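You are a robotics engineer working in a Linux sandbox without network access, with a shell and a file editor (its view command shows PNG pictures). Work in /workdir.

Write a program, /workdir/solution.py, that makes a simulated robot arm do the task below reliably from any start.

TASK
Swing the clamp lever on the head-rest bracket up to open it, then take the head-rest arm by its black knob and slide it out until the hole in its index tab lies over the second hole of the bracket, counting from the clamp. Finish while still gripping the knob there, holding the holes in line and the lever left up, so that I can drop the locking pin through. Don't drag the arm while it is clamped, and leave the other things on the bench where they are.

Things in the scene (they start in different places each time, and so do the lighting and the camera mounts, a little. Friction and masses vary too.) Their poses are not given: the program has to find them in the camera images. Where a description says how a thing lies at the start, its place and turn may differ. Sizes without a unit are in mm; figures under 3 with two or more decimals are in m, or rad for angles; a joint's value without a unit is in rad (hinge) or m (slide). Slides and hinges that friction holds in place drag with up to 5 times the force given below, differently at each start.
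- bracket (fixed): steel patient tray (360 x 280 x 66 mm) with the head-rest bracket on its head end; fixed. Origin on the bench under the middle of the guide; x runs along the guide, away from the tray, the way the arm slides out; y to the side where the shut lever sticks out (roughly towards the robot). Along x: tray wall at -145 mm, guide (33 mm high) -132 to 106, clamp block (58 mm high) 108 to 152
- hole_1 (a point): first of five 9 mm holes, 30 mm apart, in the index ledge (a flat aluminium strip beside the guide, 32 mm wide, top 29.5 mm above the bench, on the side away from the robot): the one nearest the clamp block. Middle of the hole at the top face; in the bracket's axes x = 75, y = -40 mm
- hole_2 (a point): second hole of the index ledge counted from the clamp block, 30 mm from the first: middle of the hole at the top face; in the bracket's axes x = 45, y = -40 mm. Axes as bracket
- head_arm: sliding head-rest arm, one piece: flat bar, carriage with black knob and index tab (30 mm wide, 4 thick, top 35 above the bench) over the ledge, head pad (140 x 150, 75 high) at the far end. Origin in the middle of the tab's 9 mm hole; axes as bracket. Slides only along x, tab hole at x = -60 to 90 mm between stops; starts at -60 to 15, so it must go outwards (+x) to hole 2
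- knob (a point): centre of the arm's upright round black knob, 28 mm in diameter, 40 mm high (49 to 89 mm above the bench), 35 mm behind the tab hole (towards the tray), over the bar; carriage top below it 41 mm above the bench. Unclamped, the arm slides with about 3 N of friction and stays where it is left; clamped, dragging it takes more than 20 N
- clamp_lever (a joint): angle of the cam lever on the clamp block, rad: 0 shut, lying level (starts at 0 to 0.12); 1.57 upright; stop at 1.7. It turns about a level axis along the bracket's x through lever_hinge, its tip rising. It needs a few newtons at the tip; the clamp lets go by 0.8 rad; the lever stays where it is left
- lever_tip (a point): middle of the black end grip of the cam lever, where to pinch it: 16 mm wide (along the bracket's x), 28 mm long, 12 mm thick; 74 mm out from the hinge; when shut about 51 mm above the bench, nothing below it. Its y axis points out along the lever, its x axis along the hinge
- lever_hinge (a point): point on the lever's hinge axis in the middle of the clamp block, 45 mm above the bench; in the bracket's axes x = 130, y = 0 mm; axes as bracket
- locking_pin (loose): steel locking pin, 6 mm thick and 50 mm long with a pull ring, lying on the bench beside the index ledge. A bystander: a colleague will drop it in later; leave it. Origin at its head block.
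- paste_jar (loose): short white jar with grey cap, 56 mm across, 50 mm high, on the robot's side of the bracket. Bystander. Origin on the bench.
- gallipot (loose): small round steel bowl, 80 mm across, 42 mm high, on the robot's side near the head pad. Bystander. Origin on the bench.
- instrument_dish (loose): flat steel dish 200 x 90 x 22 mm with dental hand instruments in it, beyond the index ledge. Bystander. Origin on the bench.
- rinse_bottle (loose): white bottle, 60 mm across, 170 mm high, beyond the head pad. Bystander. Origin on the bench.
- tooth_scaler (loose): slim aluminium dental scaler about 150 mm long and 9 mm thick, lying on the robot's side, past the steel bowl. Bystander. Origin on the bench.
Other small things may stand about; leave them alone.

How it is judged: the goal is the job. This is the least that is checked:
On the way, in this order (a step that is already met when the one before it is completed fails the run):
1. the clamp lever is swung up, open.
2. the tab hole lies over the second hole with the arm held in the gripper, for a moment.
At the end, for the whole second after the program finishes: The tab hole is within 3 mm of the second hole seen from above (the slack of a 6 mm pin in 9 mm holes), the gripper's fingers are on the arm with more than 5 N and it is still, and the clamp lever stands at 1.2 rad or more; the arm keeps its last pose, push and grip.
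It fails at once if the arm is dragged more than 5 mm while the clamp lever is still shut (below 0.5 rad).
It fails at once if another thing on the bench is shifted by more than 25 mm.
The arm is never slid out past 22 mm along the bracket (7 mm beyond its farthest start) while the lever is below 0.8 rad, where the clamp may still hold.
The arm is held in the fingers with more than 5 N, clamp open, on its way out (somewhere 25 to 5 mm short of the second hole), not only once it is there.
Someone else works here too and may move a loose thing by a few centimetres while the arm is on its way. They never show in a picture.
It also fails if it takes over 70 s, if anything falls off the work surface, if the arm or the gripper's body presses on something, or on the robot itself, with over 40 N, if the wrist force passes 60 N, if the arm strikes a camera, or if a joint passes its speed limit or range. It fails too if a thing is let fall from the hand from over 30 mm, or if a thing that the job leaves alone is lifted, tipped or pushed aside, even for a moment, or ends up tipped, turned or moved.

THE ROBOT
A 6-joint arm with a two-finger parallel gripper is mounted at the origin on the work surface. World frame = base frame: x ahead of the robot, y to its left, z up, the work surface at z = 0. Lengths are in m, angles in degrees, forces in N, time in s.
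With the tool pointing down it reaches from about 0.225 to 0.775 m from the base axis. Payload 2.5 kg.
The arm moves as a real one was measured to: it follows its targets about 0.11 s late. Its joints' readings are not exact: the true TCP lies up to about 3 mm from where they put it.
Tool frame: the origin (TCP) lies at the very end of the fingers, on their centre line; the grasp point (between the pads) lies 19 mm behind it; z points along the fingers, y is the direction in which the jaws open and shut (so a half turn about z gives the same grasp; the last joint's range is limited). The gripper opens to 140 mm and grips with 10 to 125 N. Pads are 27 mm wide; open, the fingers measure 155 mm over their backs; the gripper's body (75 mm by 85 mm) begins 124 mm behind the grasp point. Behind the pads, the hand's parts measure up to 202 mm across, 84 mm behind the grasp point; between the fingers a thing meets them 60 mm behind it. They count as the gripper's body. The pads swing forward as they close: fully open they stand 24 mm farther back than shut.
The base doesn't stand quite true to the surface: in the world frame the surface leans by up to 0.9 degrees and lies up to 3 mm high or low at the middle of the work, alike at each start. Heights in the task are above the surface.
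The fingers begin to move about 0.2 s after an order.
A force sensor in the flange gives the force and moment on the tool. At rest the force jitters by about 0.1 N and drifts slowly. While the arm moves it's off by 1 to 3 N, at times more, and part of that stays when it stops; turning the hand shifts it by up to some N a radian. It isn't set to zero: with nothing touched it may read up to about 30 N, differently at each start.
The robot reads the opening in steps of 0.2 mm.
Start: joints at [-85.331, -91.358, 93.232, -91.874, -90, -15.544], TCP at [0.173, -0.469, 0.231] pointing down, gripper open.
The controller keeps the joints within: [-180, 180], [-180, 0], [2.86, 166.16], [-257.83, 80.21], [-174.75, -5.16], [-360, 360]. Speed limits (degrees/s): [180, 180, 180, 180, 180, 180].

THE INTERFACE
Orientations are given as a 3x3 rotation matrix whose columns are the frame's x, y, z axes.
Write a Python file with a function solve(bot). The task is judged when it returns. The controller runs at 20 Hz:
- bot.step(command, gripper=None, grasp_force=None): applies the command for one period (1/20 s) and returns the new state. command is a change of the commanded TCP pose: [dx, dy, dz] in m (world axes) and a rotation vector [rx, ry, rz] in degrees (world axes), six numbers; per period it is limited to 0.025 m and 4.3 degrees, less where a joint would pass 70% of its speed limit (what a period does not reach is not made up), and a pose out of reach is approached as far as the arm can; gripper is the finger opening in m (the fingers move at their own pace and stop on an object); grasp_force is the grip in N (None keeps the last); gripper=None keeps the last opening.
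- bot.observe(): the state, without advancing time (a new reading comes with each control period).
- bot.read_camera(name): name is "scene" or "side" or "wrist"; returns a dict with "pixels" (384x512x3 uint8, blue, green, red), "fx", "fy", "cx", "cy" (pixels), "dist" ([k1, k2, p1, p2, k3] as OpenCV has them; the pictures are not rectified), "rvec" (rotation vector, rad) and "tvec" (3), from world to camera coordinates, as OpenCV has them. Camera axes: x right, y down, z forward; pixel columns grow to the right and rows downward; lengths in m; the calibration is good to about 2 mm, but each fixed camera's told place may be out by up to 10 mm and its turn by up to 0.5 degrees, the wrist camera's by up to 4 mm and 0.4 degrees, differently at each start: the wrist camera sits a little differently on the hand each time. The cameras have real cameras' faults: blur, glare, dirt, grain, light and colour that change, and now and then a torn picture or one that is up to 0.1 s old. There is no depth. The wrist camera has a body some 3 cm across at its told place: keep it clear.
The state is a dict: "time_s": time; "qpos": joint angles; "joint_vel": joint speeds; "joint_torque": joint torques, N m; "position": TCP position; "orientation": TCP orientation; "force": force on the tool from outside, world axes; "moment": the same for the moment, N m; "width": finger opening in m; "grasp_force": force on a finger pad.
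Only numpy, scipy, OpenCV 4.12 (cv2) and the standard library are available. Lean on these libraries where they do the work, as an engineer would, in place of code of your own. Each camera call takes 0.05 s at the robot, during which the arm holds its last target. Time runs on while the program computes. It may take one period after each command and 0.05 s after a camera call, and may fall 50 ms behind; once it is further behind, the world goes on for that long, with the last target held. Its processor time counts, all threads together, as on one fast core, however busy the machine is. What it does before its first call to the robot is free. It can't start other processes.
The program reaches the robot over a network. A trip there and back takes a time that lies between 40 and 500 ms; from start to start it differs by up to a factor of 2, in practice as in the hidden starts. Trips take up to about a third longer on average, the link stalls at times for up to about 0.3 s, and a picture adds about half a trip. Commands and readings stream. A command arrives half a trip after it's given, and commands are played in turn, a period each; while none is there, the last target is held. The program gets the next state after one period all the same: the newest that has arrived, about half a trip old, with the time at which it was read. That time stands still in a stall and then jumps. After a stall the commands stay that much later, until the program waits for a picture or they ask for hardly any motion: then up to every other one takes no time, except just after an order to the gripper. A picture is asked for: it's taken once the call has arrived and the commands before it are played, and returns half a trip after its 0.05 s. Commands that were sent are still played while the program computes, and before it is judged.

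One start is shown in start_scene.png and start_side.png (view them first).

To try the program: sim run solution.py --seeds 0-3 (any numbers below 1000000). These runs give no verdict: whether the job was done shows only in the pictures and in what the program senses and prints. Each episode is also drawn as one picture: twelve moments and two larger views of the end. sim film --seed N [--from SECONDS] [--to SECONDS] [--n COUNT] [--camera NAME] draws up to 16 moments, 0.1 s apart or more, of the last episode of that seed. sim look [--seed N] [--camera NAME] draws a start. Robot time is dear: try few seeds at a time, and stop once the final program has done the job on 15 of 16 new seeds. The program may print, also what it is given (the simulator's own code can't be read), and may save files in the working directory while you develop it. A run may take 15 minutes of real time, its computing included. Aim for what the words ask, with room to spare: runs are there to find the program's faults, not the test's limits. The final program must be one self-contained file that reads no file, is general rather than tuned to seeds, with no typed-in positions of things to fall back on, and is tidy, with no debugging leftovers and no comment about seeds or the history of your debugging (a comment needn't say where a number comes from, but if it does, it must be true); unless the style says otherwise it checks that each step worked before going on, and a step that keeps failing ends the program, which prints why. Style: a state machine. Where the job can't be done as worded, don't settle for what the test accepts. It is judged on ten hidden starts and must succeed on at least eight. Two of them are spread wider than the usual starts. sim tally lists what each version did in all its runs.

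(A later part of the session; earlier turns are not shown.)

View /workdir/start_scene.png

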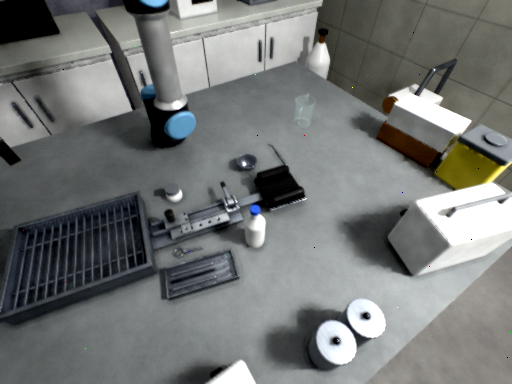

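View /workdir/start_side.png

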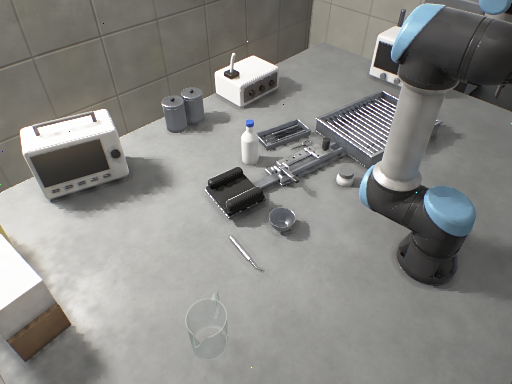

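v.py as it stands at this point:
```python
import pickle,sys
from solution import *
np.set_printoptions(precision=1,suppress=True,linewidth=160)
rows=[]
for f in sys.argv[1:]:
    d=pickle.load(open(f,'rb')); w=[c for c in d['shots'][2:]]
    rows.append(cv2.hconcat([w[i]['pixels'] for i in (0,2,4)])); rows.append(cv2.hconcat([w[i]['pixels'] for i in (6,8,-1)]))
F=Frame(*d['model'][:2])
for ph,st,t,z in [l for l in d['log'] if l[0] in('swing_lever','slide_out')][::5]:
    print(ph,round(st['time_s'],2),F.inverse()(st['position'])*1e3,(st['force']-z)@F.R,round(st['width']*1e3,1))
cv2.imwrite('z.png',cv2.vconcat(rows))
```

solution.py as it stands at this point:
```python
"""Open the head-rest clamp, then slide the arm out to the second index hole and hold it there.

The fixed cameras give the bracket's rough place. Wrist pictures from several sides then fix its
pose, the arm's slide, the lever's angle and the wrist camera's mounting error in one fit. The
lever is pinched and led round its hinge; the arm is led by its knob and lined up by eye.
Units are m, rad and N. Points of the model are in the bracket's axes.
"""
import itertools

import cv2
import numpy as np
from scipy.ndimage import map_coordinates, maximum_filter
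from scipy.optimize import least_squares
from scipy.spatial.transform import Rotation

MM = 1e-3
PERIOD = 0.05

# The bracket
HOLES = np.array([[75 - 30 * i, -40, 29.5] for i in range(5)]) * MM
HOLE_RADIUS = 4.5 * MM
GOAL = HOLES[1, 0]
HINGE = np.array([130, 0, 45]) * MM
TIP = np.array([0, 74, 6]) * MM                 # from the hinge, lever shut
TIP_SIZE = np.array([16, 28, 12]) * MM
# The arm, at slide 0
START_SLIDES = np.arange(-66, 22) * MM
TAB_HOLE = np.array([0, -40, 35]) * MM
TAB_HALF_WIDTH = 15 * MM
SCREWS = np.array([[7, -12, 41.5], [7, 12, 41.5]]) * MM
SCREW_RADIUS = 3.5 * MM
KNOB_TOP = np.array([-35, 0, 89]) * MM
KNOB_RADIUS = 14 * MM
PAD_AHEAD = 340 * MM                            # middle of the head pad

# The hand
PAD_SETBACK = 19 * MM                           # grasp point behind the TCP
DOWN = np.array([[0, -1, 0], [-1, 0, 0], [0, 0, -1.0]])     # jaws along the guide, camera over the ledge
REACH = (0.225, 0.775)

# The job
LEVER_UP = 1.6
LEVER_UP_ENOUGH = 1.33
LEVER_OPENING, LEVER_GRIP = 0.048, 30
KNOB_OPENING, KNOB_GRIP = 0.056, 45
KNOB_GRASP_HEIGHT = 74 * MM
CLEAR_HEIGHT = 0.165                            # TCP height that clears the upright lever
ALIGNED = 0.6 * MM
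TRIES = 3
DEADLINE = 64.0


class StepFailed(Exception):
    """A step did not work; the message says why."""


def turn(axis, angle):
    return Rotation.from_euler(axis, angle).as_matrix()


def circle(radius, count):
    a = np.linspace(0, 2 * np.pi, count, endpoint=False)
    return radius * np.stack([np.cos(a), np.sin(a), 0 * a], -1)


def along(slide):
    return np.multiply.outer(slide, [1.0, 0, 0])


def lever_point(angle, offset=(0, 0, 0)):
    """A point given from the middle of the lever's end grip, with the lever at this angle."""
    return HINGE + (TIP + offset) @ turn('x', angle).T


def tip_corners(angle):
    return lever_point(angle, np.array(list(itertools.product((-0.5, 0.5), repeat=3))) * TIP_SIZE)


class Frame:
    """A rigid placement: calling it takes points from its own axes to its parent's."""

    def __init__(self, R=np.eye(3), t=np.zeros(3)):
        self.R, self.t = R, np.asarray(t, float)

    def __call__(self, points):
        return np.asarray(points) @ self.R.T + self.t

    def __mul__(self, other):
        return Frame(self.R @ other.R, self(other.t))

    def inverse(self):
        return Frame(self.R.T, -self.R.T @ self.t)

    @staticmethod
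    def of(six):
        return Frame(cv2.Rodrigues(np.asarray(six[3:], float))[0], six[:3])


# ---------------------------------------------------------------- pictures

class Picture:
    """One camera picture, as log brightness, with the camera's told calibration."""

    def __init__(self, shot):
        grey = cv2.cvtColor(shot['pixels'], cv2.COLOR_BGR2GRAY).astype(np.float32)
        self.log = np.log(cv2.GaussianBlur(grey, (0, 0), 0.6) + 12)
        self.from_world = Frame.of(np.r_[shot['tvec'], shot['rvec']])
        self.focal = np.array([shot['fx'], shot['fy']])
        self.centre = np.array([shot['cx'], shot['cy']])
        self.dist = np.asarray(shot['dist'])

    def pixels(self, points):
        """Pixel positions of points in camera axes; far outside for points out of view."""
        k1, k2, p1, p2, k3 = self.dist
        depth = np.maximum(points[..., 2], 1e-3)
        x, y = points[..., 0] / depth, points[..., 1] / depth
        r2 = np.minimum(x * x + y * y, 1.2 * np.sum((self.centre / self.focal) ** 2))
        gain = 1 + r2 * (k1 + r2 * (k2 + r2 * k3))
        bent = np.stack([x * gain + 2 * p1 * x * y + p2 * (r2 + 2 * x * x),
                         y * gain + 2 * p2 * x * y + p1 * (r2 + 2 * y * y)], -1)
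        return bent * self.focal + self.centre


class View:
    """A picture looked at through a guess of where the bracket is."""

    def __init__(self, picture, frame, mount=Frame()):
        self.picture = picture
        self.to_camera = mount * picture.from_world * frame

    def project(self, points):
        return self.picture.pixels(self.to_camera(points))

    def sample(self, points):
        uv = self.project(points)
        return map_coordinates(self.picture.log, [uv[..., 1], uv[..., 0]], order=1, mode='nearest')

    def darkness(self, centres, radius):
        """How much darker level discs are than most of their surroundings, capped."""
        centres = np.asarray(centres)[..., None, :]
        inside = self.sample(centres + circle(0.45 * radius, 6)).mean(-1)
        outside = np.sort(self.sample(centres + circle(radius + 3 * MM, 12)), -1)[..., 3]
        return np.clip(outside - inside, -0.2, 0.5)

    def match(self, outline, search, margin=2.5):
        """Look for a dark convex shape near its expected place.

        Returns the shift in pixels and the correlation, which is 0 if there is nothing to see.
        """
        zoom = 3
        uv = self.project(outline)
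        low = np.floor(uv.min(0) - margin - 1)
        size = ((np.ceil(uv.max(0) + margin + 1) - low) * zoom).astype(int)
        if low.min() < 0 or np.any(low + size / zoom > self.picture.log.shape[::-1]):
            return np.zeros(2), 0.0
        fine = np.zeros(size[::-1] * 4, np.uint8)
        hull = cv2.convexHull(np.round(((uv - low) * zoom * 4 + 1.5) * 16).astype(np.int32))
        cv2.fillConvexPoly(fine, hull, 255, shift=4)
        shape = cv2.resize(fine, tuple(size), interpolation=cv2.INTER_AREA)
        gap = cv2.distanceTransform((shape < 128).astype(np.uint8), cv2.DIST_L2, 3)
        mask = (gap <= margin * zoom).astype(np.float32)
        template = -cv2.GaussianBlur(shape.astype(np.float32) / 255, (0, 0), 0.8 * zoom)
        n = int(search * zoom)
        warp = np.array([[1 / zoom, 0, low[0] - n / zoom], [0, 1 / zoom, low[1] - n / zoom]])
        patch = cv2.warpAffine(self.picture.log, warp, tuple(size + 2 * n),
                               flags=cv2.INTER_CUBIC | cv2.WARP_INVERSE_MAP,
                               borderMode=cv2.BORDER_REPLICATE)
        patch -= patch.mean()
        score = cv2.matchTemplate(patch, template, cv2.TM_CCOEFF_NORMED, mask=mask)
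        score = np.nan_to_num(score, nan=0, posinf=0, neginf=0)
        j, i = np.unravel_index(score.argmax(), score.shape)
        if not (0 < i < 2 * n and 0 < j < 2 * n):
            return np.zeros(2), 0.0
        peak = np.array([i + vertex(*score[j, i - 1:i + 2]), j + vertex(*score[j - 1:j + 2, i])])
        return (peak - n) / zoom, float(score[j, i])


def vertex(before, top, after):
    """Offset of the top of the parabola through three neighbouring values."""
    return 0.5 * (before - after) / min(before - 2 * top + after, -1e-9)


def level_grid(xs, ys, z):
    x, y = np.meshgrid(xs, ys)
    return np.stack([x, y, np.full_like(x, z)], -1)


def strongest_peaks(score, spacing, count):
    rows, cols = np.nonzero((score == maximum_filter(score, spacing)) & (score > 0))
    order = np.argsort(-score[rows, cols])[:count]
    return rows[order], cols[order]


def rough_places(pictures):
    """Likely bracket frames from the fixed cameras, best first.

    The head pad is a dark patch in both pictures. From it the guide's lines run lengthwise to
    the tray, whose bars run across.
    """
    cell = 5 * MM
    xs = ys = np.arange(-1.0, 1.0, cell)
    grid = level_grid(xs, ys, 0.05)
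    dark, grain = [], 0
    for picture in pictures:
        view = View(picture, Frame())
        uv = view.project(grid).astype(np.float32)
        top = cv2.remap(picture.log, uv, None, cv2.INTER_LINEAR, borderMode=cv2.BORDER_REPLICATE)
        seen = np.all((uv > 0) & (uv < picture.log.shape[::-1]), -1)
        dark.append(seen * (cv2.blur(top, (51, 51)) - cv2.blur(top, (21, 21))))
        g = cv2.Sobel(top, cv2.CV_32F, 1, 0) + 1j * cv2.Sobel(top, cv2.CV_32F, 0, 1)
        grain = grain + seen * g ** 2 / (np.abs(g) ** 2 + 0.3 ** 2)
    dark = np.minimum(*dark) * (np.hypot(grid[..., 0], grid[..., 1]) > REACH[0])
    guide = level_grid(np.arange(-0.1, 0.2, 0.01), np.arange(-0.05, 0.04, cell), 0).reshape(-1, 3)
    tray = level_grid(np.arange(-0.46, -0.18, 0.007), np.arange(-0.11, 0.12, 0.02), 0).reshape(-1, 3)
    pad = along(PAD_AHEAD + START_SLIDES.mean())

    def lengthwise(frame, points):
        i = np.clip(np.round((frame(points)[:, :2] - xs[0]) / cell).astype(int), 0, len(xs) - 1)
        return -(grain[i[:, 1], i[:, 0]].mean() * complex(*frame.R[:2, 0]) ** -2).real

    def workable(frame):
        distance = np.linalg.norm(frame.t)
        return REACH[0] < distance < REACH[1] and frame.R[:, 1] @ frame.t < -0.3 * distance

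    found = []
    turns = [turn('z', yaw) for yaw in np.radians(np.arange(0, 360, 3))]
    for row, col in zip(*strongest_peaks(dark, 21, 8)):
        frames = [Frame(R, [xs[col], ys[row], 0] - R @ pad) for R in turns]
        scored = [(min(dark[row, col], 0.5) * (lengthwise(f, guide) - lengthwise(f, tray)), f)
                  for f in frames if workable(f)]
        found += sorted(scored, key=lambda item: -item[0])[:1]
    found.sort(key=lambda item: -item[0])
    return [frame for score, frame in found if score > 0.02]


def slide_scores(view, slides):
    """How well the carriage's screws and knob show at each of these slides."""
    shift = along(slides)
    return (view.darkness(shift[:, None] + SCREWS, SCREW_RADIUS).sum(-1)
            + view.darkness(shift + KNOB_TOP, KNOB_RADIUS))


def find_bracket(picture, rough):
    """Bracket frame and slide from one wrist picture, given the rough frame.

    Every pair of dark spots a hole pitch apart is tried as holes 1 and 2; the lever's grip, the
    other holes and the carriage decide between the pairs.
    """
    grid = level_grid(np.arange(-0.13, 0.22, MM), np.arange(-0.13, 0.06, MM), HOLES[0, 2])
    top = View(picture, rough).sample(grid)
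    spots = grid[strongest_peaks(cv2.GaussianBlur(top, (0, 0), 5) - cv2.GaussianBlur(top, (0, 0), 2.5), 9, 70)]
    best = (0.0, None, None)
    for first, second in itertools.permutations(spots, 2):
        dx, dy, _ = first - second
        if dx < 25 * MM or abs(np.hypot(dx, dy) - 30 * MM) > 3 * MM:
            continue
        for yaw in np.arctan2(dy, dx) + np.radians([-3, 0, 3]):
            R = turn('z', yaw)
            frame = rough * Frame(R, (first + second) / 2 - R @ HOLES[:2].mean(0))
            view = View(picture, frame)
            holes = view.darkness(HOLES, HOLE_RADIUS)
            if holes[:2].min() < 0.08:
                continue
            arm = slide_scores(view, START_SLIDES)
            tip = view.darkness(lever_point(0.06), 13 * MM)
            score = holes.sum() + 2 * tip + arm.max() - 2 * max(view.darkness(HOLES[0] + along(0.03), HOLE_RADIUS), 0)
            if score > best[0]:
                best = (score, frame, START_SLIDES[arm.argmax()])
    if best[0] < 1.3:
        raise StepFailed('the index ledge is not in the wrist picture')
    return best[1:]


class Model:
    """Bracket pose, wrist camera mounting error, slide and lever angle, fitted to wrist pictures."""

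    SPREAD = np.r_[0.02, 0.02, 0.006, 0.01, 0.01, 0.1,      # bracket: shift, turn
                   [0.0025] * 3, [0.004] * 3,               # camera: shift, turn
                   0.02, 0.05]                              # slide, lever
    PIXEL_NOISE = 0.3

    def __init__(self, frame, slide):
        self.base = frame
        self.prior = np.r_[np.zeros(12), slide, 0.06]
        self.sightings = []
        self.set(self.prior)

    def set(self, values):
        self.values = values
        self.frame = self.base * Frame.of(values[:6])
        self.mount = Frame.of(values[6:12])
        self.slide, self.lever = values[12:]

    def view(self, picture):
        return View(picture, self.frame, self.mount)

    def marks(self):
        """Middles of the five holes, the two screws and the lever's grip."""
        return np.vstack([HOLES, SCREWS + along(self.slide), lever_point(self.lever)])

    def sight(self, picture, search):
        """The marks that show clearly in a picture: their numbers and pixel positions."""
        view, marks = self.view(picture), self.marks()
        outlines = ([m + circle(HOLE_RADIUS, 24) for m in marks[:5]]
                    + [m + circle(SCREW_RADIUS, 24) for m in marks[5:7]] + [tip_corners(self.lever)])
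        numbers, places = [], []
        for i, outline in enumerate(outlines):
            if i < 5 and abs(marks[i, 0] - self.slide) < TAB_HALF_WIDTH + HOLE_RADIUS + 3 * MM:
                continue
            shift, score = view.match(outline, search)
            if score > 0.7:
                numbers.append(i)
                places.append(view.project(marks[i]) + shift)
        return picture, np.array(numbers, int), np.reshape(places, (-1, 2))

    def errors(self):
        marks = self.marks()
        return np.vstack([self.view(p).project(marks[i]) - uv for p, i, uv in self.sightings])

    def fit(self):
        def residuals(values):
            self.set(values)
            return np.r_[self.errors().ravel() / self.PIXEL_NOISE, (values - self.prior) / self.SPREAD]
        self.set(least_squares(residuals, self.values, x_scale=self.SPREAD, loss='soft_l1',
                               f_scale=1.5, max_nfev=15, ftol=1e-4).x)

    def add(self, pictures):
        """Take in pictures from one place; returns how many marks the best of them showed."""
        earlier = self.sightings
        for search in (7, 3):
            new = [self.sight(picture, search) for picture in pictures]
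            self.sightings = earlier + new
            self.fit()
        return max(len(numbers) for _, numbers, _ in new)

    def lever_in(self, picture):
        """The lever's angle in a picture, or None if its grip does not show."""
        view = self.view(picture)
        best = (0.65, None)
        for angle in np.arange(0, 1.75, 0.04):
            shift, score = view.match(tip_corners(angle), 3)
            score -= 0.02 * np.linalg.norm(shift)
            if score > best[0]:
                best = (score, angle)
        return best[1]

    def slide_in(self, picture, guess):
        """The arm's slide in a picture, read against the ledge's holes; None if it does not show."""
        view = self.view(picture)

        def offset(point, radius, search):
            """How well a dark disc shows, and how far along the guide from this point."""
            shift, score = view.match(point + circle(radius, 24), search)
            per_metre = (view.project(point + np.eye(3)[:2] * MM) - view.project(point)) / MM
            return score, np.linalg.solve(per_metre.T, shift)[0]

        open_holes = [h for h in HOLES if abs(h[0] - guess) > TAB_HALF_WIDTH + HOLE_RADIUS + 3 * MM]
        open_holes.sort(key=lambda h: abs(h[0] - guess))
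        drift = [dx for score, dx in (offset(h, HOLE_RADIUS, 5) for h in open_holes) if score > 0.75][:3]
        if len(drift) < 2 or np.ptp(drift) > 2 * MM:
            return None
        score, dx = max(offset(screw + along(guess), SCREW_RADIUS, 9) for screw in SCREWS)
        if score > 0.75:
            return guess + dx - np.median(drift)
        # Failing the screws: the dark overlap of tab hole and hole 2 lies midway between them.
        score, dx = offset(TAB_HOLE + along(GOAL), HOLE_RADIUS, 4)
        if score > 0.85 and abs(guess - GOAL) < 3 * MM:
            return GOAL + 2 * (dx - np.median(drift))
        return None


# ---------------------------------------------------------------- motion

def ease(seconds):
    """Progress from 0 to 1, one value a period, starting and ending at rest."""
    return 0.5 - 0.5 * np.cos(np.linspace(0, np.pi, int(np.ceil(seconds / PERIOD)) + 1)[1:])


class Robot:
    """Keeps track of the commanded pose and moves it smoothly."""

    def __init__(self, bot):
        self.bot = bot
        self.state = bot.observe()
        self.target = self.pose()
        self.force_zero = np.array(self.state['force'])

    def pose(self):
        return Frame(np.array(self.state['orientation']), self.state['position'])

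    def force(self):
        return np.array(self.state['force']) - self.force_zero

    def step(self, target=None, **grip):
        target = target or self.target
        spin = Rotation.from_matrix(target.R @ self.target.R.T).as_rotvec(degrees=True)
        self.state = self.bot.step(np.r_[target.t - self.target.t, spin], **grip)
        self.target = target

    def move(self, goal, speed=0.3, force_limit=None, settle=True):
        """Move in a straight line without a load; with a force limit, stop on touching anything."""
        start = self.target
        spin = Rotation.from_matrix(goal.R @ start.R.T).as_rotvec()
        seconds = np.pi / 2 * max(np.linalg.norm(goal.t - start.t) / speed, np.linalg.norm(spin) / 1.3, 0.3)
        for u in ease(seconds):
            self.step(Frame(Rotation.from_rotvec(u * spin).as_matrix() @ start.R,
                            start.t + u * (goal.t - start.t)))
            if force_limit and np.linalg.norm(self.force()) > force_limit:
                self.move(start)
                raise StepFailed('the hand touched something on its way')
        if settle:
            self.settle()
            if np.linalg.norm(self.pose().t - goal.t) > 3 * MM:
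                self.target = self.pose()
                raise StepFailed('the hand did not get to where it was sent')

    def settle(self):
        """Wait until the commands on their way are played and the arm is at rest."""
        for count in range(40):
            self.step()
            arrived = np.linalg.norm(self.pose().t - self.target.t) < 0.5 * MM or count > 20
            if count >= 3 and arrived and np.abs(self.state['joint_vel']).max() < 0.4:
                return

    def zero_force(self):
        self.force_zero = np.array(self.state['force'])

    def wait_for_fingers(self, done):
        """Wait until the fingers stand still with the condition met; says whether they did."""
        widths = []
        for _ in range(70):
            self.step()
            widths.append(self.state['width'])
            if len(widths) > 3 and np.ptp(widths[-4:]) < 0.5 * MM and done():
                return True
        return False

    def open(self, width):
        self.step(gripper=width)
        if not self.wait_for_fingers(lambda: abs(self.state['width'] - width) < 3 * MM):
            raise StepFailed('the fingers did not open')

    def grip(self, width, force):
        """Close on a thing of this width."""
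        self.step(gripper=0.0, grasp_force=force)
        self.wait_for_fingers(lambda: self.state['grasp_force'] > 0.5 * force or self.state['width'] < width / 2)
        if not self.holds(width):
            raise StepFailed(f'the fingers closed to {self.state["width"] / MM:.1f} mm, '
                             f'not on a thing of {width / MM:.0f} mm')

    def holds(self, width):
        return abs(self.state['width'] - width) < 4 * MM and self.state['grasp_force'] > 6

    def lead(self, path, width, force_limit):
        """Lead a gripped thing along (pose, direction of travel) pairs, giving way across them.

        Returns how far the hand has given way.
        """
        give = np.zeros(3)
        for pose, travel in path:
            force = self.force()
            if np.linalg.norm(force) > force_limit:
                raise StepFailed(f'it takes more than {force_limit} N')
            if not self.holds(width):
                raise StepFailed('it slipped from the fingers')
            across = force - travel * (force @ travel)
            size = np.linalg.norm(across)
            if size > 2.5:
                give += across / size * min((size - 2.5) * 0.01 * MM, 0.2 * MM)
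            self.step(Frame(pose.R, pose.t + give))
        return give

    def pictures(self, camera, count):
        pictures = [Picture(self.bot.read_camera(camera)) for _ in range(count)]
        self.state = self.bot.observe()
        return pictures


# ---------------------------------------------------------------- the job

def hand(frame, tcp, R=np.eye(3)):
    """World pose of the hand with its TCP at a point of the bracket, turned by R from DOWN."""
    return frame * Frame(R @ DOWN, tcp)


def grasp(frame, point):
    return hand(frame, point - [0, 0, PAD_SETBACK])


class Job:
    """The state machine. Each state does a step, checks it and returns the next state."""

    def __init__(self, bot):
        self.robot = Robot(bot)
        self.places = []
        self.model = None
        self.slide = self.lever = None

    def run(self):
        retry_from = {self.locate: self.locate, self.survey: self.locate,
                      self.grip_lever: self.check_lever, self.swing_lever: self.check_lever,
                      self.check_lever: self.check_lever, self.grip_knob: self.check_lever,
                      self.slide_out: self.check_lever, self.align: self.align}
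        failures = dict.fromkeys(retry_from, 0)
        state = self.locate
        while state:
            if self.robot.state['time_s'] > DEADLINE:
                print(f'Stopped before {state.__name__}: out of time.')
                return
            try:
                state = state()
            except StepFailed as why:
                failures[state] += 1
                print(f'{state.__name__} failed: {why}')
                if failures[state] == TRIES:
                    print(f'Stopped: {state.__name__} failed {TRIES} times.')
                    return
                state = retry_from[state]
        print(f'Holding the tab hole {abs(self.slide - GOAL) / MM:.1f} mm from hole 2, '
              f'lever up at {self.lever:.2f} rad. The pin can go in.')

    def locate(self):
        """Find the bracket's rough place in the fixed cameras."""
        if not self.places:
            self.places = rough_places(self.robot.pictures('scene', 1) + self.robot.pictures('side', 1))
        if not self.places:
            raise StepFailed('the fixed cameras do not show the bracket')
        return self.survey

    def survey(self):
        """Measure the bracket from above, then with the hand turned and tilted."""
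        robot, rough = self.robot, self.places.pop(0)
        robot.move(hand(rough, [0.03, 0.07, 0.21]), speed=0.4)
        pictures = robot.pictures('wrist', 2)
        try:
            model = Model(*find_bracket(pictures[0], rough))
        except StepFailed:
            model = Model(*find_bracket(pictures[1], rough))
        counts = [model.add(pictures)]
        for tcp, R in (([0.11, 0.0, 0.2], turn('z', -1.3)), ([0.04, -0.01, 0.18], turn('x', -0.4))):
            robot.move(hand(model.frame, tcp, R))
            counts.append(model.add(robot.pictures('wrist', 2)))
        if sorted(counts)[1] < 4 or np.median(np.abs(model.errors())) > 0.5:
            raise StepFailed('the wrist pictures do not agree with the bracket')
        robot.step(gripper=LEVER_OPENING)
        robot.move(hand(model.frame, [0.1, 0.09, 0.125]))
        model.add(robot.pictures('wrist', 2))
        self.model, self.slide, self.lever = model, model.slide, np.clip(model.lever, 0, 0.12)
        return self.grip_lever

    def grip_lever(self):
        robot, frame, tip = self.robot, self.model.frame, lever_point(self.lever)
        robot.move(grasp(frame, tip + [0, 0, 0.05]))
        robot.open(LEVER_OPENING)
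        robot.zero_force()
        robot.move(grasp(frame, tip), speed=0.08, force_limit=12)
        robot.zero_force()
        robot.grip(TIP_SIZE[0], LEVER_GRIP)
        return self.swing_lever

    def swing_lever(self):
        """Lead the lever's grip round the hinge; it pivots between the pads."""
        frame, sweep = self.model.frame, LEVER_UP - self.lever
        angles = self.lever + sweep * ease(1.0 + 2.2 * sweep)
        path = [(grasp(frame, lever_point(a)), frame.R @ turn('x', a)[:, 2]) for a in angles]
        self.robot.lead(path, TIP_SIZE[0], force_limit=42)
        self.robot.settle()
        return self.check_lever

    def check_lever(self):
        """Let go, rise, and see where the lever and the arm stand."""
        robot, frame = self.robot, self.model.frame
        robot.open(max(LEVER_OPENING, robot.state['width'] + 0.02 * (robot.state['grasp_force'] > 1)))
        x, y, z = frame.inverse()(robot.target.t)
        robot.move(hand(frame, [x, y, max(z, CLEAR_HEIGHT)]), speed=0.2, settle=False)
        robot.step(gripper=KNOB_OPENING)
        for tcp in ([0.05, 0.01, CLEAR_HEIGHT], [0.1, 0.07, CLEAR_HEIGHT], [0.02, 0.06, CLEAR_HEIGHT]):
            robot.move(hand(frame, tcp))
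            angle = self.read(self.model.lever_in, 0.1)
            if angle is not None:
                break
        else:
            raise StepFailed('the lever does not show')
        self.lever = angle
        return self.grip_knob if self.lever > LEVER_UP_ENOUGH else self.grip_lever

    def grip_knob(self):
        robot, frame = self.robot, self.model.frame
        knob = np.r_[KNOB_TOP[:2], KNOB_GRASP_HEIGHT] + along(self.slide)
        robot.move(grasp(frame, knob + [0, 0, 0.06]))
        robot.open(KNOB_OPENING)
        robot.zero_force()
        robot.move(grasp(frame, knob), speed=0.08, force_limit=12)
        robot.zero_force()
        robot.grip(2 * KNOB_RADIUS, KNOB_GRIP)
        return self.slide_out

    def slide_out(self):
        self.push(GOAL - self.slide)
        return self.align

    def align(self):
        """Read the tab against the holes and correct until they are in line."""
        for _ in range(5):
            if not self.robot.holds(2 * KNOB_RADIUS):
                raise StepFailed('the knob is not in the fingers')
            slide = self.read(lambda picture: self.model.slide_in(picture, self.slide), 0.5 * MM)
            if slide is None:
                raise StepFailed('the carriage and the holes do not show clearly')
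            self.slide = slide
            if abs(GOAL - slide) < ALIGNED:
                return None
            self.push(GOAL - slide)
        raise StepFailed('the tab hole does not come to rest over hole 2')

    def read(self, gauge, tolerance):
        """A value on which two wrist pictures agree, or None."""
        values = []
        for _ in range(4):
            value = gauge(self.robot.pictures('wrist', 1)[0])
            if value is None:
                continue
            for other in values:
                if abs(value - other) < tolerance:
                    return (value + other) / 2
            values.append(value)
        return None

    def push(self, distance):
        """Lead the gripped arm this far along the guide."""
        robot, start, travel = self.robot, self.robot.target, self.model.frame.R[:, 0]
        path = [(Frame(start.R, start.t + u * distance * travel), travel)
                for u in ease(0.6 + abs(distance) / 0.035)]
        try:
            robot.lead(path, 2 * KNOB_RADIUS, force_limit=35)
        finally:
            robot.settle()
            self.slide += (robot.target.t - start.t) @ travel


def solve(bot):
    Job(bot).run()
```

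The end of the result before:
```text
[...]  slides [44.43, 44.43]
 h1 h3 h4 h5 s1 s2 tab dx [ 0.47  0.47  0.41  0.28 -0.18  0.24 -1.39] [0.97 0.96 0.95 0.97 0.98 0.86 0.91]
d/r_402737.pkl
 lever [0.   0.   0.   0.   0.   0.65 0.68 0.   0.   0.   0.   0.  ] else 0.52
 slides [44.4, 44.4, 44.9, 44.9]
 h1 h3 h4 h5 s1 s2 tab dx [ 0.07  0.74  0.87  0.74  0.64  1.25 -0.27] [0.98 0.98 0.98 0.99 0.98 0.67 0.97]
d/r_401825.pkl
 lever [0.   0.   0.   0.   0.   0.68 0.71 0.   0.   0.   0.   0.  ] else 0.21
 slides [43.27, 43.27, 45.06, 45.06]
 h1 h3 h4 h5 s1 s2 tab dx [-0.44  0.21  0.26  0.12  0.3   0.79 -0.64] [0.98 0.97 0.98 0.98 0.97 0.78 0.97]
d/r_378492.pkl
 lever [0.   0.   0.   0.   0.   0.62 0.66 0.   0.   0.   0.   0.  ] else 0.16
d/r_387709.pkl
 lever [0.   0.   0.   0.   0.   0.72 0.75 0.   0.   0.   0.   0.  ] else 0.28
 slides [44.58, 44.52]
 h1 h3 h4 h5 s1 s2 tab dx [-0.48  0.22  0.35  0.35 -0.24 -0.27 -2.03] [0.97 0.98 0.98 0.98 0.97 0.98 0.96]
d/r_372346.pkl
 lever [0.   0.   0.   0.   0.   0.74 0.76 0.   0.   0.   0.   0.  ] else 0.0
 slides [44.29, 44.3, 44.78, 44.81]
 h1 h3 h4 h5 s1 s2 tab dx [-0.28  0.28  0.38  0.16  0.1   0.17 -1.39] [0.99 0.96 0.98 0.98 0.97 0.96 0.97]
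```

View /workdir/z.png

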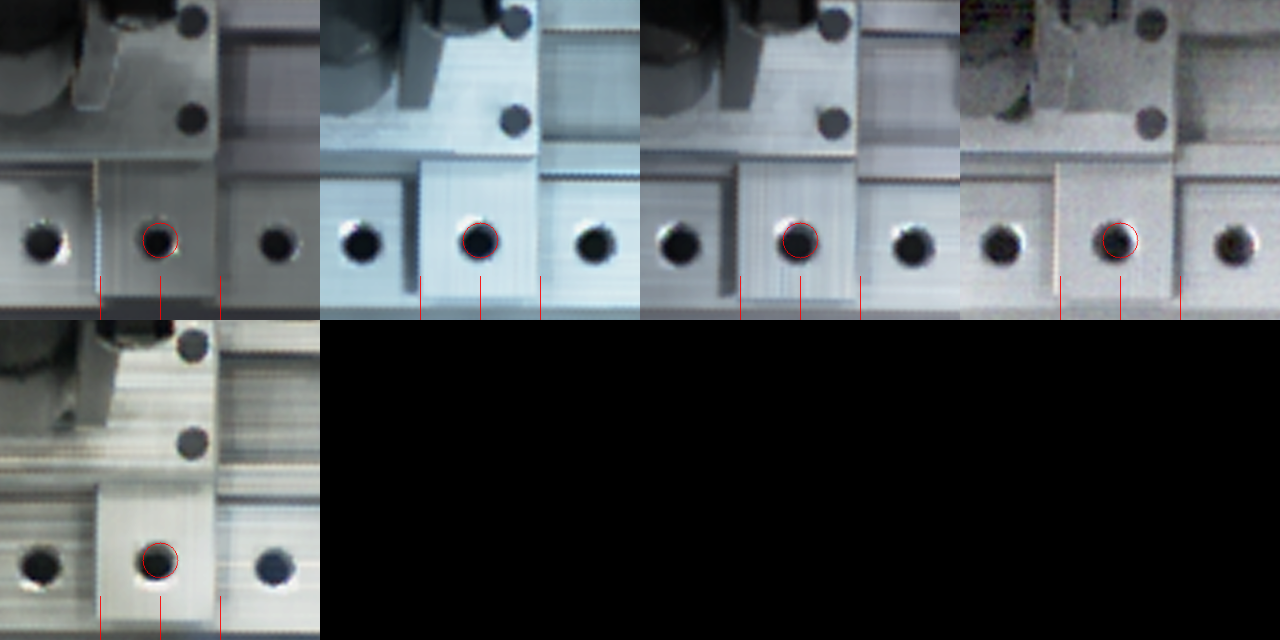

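```bash
cd /workdir; cat > b.py <<'E'
import pickle,sys,glob,os
from solution import *
rows=[]
for f in sorted(glob.glob('d/r_*'),key=os.path.getmtime):
    d=pickle.load(open(f,'rb')); M=d['model']
    m=Model(Frame(*M[:2]),M[4]); m.mount=Frame(*M[2:4])
    cl=[c for c in d['shots'] if c['phase']=='check_lever']; al=[c for c in d['shots'] if c['phase']=='align']
    for c in ([cl[0],cl[4],cl[8],cl[1]] if len(cl)>8 else [cl[0],al[-1]]):
        v=m.view(Picture(c)); uv=v.project(tip_corners(1.52)); x,y=uv.mean(0).astype(int)-40
        im=cv2.resize(c['pixels'][y:y+80,x:x+80],None,fx=3,fy=3,interpolation=cv2.INTER_CUBIC)
        for p in (uv-[x,y])*3+1: cv2.circle(im,tuple(p.astype(int).tolist()),1,(0,0,255))
        rows.append(im)
while len(rows)%6: rows.append(rows[0]*0)
cv2.imwrite('z.png',np.vstack([np.hstack(rows[i:i+6]) for i in range(0,len(rows),6)]))
E
python3 b.py
```

View /workdir/z.png

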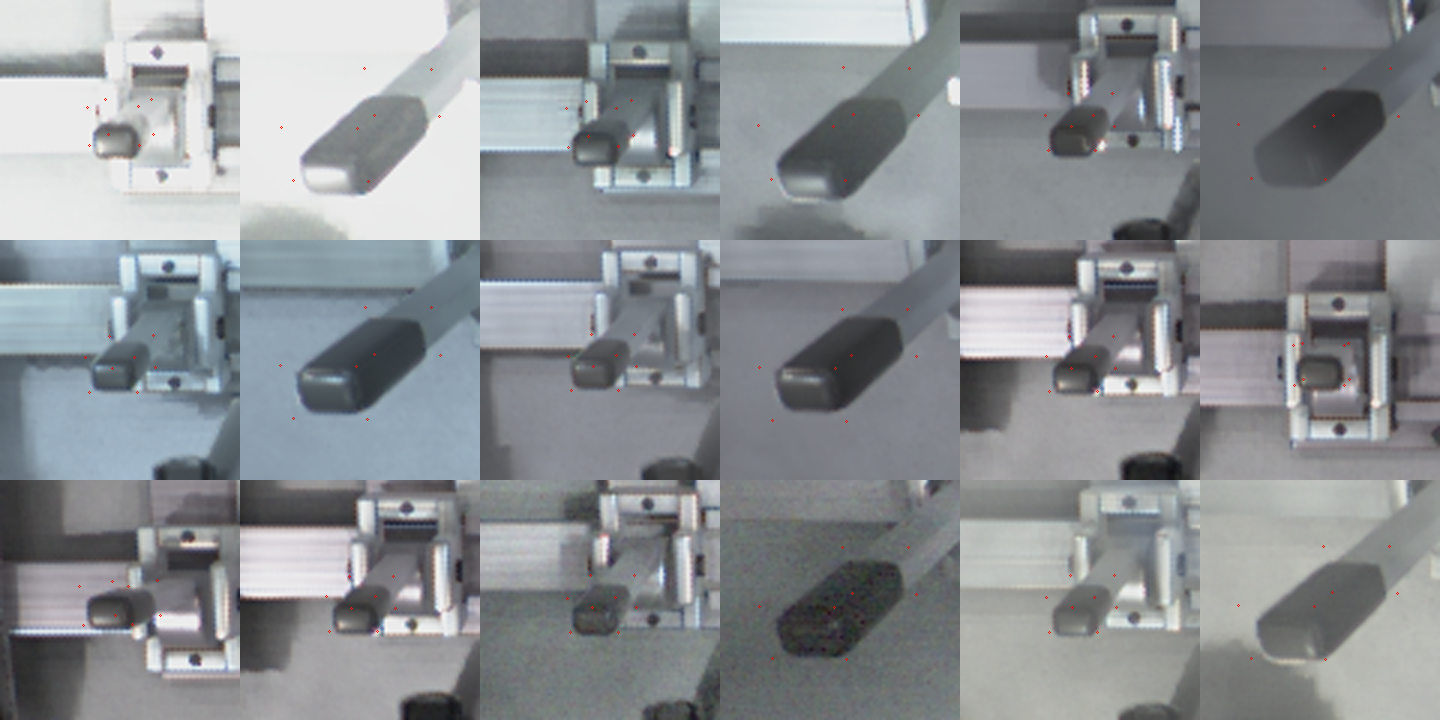

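```bash
cd /workdir; python3 - <<'E'
s=open('solution.py').read()
s=s.replace('''def tip_corners(angle):
    return lever_point(angle, np.array(list(itertools.product((-0.5, 0.5), repeat=3))) * TIP_SIZE)
''','''def tip_outline(angle):
    """Points on the lever's end grip, a box with rounded edges."""
    signs = np.array(list(itertools.product((-1, 1), repeat=3)))[:, None]
    bulge = np.array(list(itertools.product((0, 1), repeat=3))[1:], float)
    bulge /= np.linalg.norm(bulge, axis=1, keepdims=True)
    return lever_point(angle, (signs * (TIP_SIZE / 2 + TIP_ROUNDING * (bulge - 1))).reshape(-1, 3))
''').replace('tip_corners','tip_outline')
s=s.replace("TIP_SIZE = np.array([16, 28, 12]) * MM\n","TIP_SIZE = np.array([16, 28, 12]) * MM\nTIP_ROUNDING = 4 * MM\n")
open('solution.py','w').write(s)
E
sed -i s/tip_corners/tip_outline/g a.py b.py
cat > c.py <<'E'
import pickle,sys,glob,os,solution as S
from solution import *
np.set_printoptions(precision=2,suppress=True,linewidth=200)
D=[]
for f in sorted(glob.glob('d/r_*'),key=os.path.getmtime):
    d=pickle.load(open(f,'rb')); M=d['model']
    m=Model(Frame(*M[:2]),M[4]); m.mount=Frame(*M[2:4])
    cl=[c for c in d['shots'] if c['phase']=='check_lever']; al=[c for c in d['shots'] if c['phase']=='align']
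    D.append((m.view(Picture(cl[0])),m.view(Picture((al or cl)[-1])),m.view(Picture(d['shots'][9])),M[5]))
for size in ([16,28,12],[15,27,11]):
  for r in (3,4,5.4):
    S.TIP_SIZE=np.array(size)*MM; S.TIP_ROUNDING=r*MM
    print(size,r,*[np.array([max(x[k].match(S.tip_outline(a),3)[1] for a in np.arange(1.4,1.6,.03)) for x in D]) for k in (0,1)],np.array([x[2].match(S.tip_outline(x[3]),3)[1] for x in D]))
E
python3 c.py
```

```text
[16, 28, 12] 3 [0.7  0.73 0.86 0.79 0.83 0.78 0.84 0.86] [0.72 0.74 0.73 0.76 0.75 0.78 0.81 0.81] [0.9  0.84 0.87 0.92 0.86 0.89 0.88 0.89]
[16, 28, 12] 4 [0.73 0.75 0.9  0.83 0.85 0.8  0.87 0.89] [0.77 0.78 0.77 0.81 0.81 0.81 0.88 0.88] [0.91 0.86 0.88 0.93 0.87 0.9  0.89 0.9 ]
[16, 28, 12] 5.4 [0.76 0.74 0.93 0.84 0.86 0.81 0.88 0.89] [0.77 0.72 0.77 0.82 0.8  0.82 0.91 0.91] [0.91 0.86 0.9  0.93 0.88 0.91 0.9  0.91]
[15, 27, 11] 3 [0.76 0.76 0.92 0.84 0.87 0.81 0.88 0.9 ] [0.79 0.78 0.78 0.83 0.82 0.83 0.92 0.91] [0.92 0.86 0.89 0.93 0.88 0.9  0.9  0.9 ]
[15, 27, 11] 4 [0.77 0.74 0.93 0.85 0.86 0.81 0.89 0.89] [0.77 0.73 0.77 0.83 0.8  0.83 0.92 0.92] [0.92 0.85 0.9  0.92 0.88 0.9  0.9  0.9 ]
[15, 27, 11] 5.4 [0.76 0.67 0.9  0.81 0.81 0.77 0.85 0.84] [0.7  0.68 0.75 0.7  0.67 0.79 0.78 0.81] [0.89 0.82 0.89 0.89 0.85 0.87 0.88 0.88]
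```

```bash
cd /workdir; python3 - <<'E'
s=open('solution.py').read()
def rep(a,b):
    global s
    assert a in s,a
    s=s.replace(a,b)
rep("TIP_ROUNDING = 4 * MM","TIP_ROUNDING = 5.5 * MM")
rep("best = (0.65, None)","best = (0.62, None)")
rep("""LEVER_OPENING, LEVER_GRIP = 0.048, 30
KNOB_OPENING, KNOB_GRIP = 0.056, 45
""","""OPENING = 48 * MM
LEVER_GRIP = 30
KNOB_GRIP = 45
""")
rep("ALIGNED = 0.6","ALIGNED = 0.5")
rep('''    """A step did not work; the message says why."""
''','''    """A step did not work; the message says why. It may name the state to go on from."""

    def __init__(self, why, resume=None):
        super().__init__(why)
        self.resume = resume
''')
rep("state = retry_from[state]","state = why.resume or retry_from[state]")
rep('''        # Failing the screws: the dark overlap of tab hole and hole 2 lies midway between them.
        score, dx = offset(TAB_HOLE + along(GOAL), HOLE_RADIUS, 4)
''','''        # Failing the screws, the dark overlap of the tab hole and hole 2 shows which way to go.
        score, dx = offset(HOLES[1], HOLE_RADIUS, 4)
''')
rep("GOAL + 2 * (dx - np.median(drift))","GOAL + dx - np.median(drift)")
rep("TAB_HOLE = np.array([0, -40, 35]) * MM\n","")
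a=s.index("    def grip_lever"); b=s.index("    def swing_lever")
s=s[:a]+'''    def grip_lever(self):
        tip = lever_point(self.lever)
        self.hover(tip)
        self.take(tip, TIP_SIZE[0], LEVER_GRIP)
        return self.swing_lever

'''+s[b:]
a=s.index("    def check_lever"); b=s.index("    def slide_out")
s=s[:a]+'''    def check_lever(self):
        """Let go, rise, and look at the lever aslant, so that its grip stands against the bench."""
        robot, frame = self.robot, self.model.frame
        robot.open(OPENING)
        x, y, z = frame.inverse()(robot.target.t)
        robot.move(hand(frame, [x, y, max(z, CLEAR_HEIGHT)]), speed=0.2, settle=False)
        for x, y, slant in ((0.07, 0.02, 0.3), (0.05, 0.01, 0.0), (0.1, 0.07, 0.0)):
            robot.move(hand(frame, [x, y, CLEAR_HEIGHT], turn('x', slant)))
            angle = self.read(self.model.lever_in, 0.1)
            if angle is not None:
                break
        else:
            raise StepFailed('the lever does not show')
        self.lever = angle
        if angle < LEVER_UP_ENOUGH:
            raise StepFailed(f'the lever stands at only {angle:.2f} rad', resume=self.grip_lever)
        return self.grip_knob

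    def grip_knob(self):
        knob = np.r_[KNOB_TOP[:2], KNOB_GRASP_HEIGHT]
        self.hover(knob + along(self.slide))
        self.read_slide()
        self.take(knob + along(self.slide), 2 * KNOB_RADIUS, KNOB_GRIP)
        return self.slide_out

'''+s[b:]
rep("raise StepFailed('the knob is not in the fingers')","raise StepFailed('the knob is not in the fingers', resume=self.check_lever)")
rep('''            slide = self.read(lambda picture: self.model.slide_in(picture, self.slide), 0.5 * MM)
            if slide is None:
                raise StepFailed('the carriage and the holes do not show clearly')
            self.slide = slide
            if abs(GOAL - slide) < ALIGNED:
                return None
            self.push(GOAL - slide)
''','''            if not self.read_slide():
                raise StepFailed('the carriage and the holes do not show clearly')
            if abs(GOAL - self.slide) < ALIGNED:
                return None
            self.push(GOAL - self.slide)
''')
rep('''    def read(self, gauge''','''    def hover(self, point):
        """Go across at the present height, then down to just above a point."""
        robot, frame = self.robot, self.model.frame
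        above = grasp(frame, point + [0, 0, 0.055])
        across = np.r_[above.t[:2], max(above.t[2], robot.target.t[2])]
        robot.move(Frame(above.R, across), settle=False)
        robot.move(above)

    def take(self, point, width, force):
        """Come down over a point, feeling for obstacles, and grip."""
        robot = self.robot
        robot.open(OPENING)
        robot.zero_force()
        robot.move(grasp(self.model.frame, point), speed=0.07, force_limit=12)
        robot.zero_force()
        robot.grip(width, force)

    def read_slide(self):
        """Bring the slide up to date from the wrist camera; says whether it could."""
        slide = self.read(lambda picture: self.model.slide_in(picture, self.slide), 0.5 * MM)
        if slide is not None:
            self.slide = slide
        return slide is not None

    def read(self, gauge''')
s=s.replace("LEVER_OPENING","OPENING")
rep('''    def slide_out(self):
''','''    def slide_out(self):
        """Lead the arm out to where hole 2 should be."""
''')
open('solution.py','w').write(s)
E
cat solution.py wrap.txt > dev.py; sed 's/^LEVER_GRIP = 30/LEVER_GRIP = 10/' dev.py > dev_weak.py
sed 's/frame, sweep = self.model.frame, LEVER_UP - self.lever/frame, sweep = self.model.frame, (0.7 if self.lever<0.3 else LEVER_UP) - self.lever/' dev.py > dev_short.py
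F="grep -v -e locate -e drawn"; sim run dev.py --seeds 5 | $F;  sim run dev_weak.py --seeds 22 | $F; sim run dev_short.py --seeds 8 | $F; python3 a.py 3 | grep lever; python3 v.py d/r_378492.pkl d/r_401825.pkl | grep swing
```

View /workdir/z.png

```text
seed 5: ran (35.61 s, 0.64 s of it while the program computed)
  peaks (forces smoothed over 0.04 s; joint_speed as a share of its limit): {'wrist_N': 12.91, 'joint_speed': 0.45}
  printed:
    survey      t=10.3 slide=-55.17 lever=0.016 w=48.1 g=0 maxF=3.9 [-1.89 -0.26  0.04]
       [580.5   14.28   1.09] [  4.94   2.38   7.64   0.75  -5.04  -0.01  -2.54   0.01   1.46 -55.17  16.13] [7, 7, 7, 7, 6, 6, 7, 7] 0.29
    grip_lever  t=14.2 slide=-55.17 lever=0.016 w=14.6 g=34 maxF=6.7 [1.54 0.11 0.54]
    swing_lever t=19.8 slide=-55.17 lever=0.016 w=14.6 g=35 maxF=12.7 [-0.29  6.96  5.55]
    check_lever t=22.5 slide=-55.17 lever=1.52 w=48.1 g=0 maxF=9.2 [ 0.97 -1.71 -0.14]
    grip_knob   t=27.1 slide=-55.06 lever=1.52 w=26.1 g=45 maxF=4.8 [0.55 2.25 3.88]
    slide_out   t=31.7 slide=45.0 lever=1.52 w=26.1 g=45 maxF=5.5 [-3.26 -2.33 -1.39]
    align       t=34.3 slide=44.98 lever=1.52 w=26.1 g=45 maxF=4.5 [-3.47 -2.39 -1.25]
    Holding the tab hole 0.0 mm from hole 2, lever up at 1.52 rad. The pin can go in.
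    d/r_378492.pkl
1 run
seed 22: ran (36.98 s, 0.65 s of it while the program computed)
  peaks (forces smoothed over 0.04 s; joint_speed as a share of its limit): {'wrist_N': 13.02, 'joint_speed': 0.43}
  printed:
    survey      t=11.6 slide=-25.05 lever=0.099 w=48.1 g=0 maxF=3.4 [-1.05 -1.39  0.65]
       [614.82 -91.53   1.49] [ -6.93 -15.52   4.74  -0.55   0.43   0.73   2.65   2.74  -4.48 -25.05  98.66] [6, 6, 6, 6, 6, 6, 6, 6] 0.4
    grip_lever  t=15.6 slide=-25.05 lever=0.099 w=15.5 g=13 maxF=3.9 [3.67 0.34 0.09]
    swing_lever t=21.1 slide=-25.05 lever=0.099 w=15.5 g=16 maxF=13.9 [0.76 9.41 5.92]
    check_lever t=24.1 slide=-25.05 lever=1.52 w=48.1 g=0 maxF=11.3 [ 1.01  0.49 -0.54]
    grip_knob   t=28.9 slide=-23.85 lever=1.52 w=26.3 g=45 maxF=4.1 [1.   1.74 2.26]
    slide_out   t=32.6 slide=45.0 lever=1.52 w=26.1 g=44 maxF=8.5 [-3.3  -0.15 -3.34]
    align       t=35.6 slide=44.94 lever=1.52 w=26.1 g=45 maxF=4.9 [-2.62  0.11 -2.64]
    Holding the tab hole 0.1 mm from hole 2, lever up at 1.52 rad. The pin can go in.
    d/r_401825.pkl
1 run
seed 8: ran (40.15 s, 0.92 s of it while the program computed)
  peaks (forces smoothed over 0.04 s; joint_speed as a share of its limit): {'wrist_N': 16.67, 'joint_speed': 0.43}
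  printed:
    survey      t=10.2 slide=6.59 lever=0.054 w=48.1 g=0 maxF=4.9 [ 0.42 -4.09  0.37]
       [472.51   0.89   1.24] [24.67 -5.7  -9.43 -2.41 -0.66 -1.07 -2.96  3.76  2.56  6.59 53.78] [6, 6, 6, 6, 6, 6, 6, 6] 0.58
    grip_lever  t=14.0 slide=6.59 lever=0.054 w=14.4 g=33 maxF=8.7 [4.08 0.41 0.21]
    swing_lever t=17.5 slide=6.59 lever=0.054 w=14.4 g=32 maxF=15.1 [ 2.47  8.34 -5.47]
    check_lever t=20.3 slide=6.59 lever=0.68 w=48.1 g=0 maxF=10.2 [ 0.57  0.86 -0.89]
    check_lever failed: the lever stands at only 0.68 rad
    grip_lever  t=24.2 slide=6.59 lever=0.68 w=14.4 g=33 maxF=15.0 [5.11 1.   1.22]
    swing_lever t=28.3 slide=6.59 lever=0.68 w=14.4 g=36 maxF=17.0 [1.09 8.98 7.1 ]
    check_lever t=30.9 slide=6.59 lever=1.48 w=48.1 g=0 maxF=11.7 [ 0.73 -0.73 -0.83]
    grip_knob   t=35.2 slide=6.95 lever=1.48 w=26.1 g=45 maxF=5.7 [1.56 2.41 4.93]
    slide_out   t=37.2 slide=45.0 lever=1.48 w=26.1 g=44 maxF=6.3 [-3.64 -0.74 -1.98]
    align       t=38.8 slide=44.97 lever=1.48 w=26.1 g=44 maxF=4.8 [-3.72 -0.95 -2.1 ]
    Holding the tab hole 0.0 mm from hole 2, lever up at 1.48 rad. The pin can go in.
    d/r_348322.pkl
1 run
 lever [0.   0.   0.   0.   0.   0.   0.85 0.84 0.   0.   0.   0.  ] else 0.18
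swing_lever 15.68 [130.4  73.1  39.3] [ 3.5  0.3 -0.2] 15.5
swing_lever 15.93 [130.4  73.1  39.3] [ 3.6  0.2 -0.6] 15.5
swing_lever 16.18 [130.4  73.1  39.8] [  4.1  -4.1 -10.5] 15.5
swing_lever 16.43 [130.4  72.5  42.3] [  4.6  -4.  -11.9] 15.5
swing_lever 16.68 [130.5  71.5  46.5] [  3.7  -1.7 -10.7] 15.5
swing_lever 16.93 [130.6  69.6  52. ] [  3.4   1.1 -10.5] 15.5
swing_lever 17.18 [130.8  66.7  58.6] [ 2.6  3.7 -8.1] 15.5
swing_lever 17.43 [130.9  62.5  65.9] [ 3.7  5.5 -8.3] 15.5
swing_lever 17.68 [131.   56.9  73.3] [ 3.5  5.5 -6.6] 15.5
swing_lever 17.93 [131.1  50.1  80.3] [ 3.5  8.5 -3.9] 15.5
swing_lever 18.18 [131.2  42.6  86.4] [ 3.2 10.8 -1.3] 15.5
swing_lever 18.43 [131.3  33.7  91.8] [ 3.7 11.2  1.6] 15.5
swing_lever 18.68 [131.3  24.9  95.8] [ 2.9 11.4  4.1] 15.5
swing_lever 18.93 [131.4  16.6  98.5] [ 2.3 11.2  5. ] 15.5
swing_lever 19.18 [131.5   8.7 100.2] [ 2.5 10.7  7.1] 15.5
swing_lever 19.43 [131.5   2.2 101. ] [2.3 9.7 7.3] 15.5
swing_lever 19.68 [131.5  -2.8 101.3] [ 1.9 10.   8. ] 15.5
swing_lever 19.93 [131.5  -6.  101.3] [1.4 9.2 7.5] 15.5
swing_lever 20.18 [131.6  -7.6 101.3] [0.9 9.4 5.9] 15.5
swing_lever 20.43 [131.6  -7.7 101.4] [0.8 9.4 5.8] 15.5
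swing_lever 20.68 [131.6  -7.7 101.4] [0.8 9.2 5.8] 15.5
swing_lever 20.93 [131.5  -7.7 101.4] [0.8 9.2 5.7] 15.5
Traceback (most recent call last):
  File "/workdir/a.py", line 15, in <module>
    pts=[(h,HOLE_RADIUS) for h in HOLES[[0,2,3,4]]]+[(s+along(.045),SCREW_RADIUS) for s in SCREWS]+[(TAB_HOLE+along(.045),HOLE_RADIUS)]
                                                                                                     ^^^^^^^^
NameError: name 'TAB_HOLE' is not defined
```

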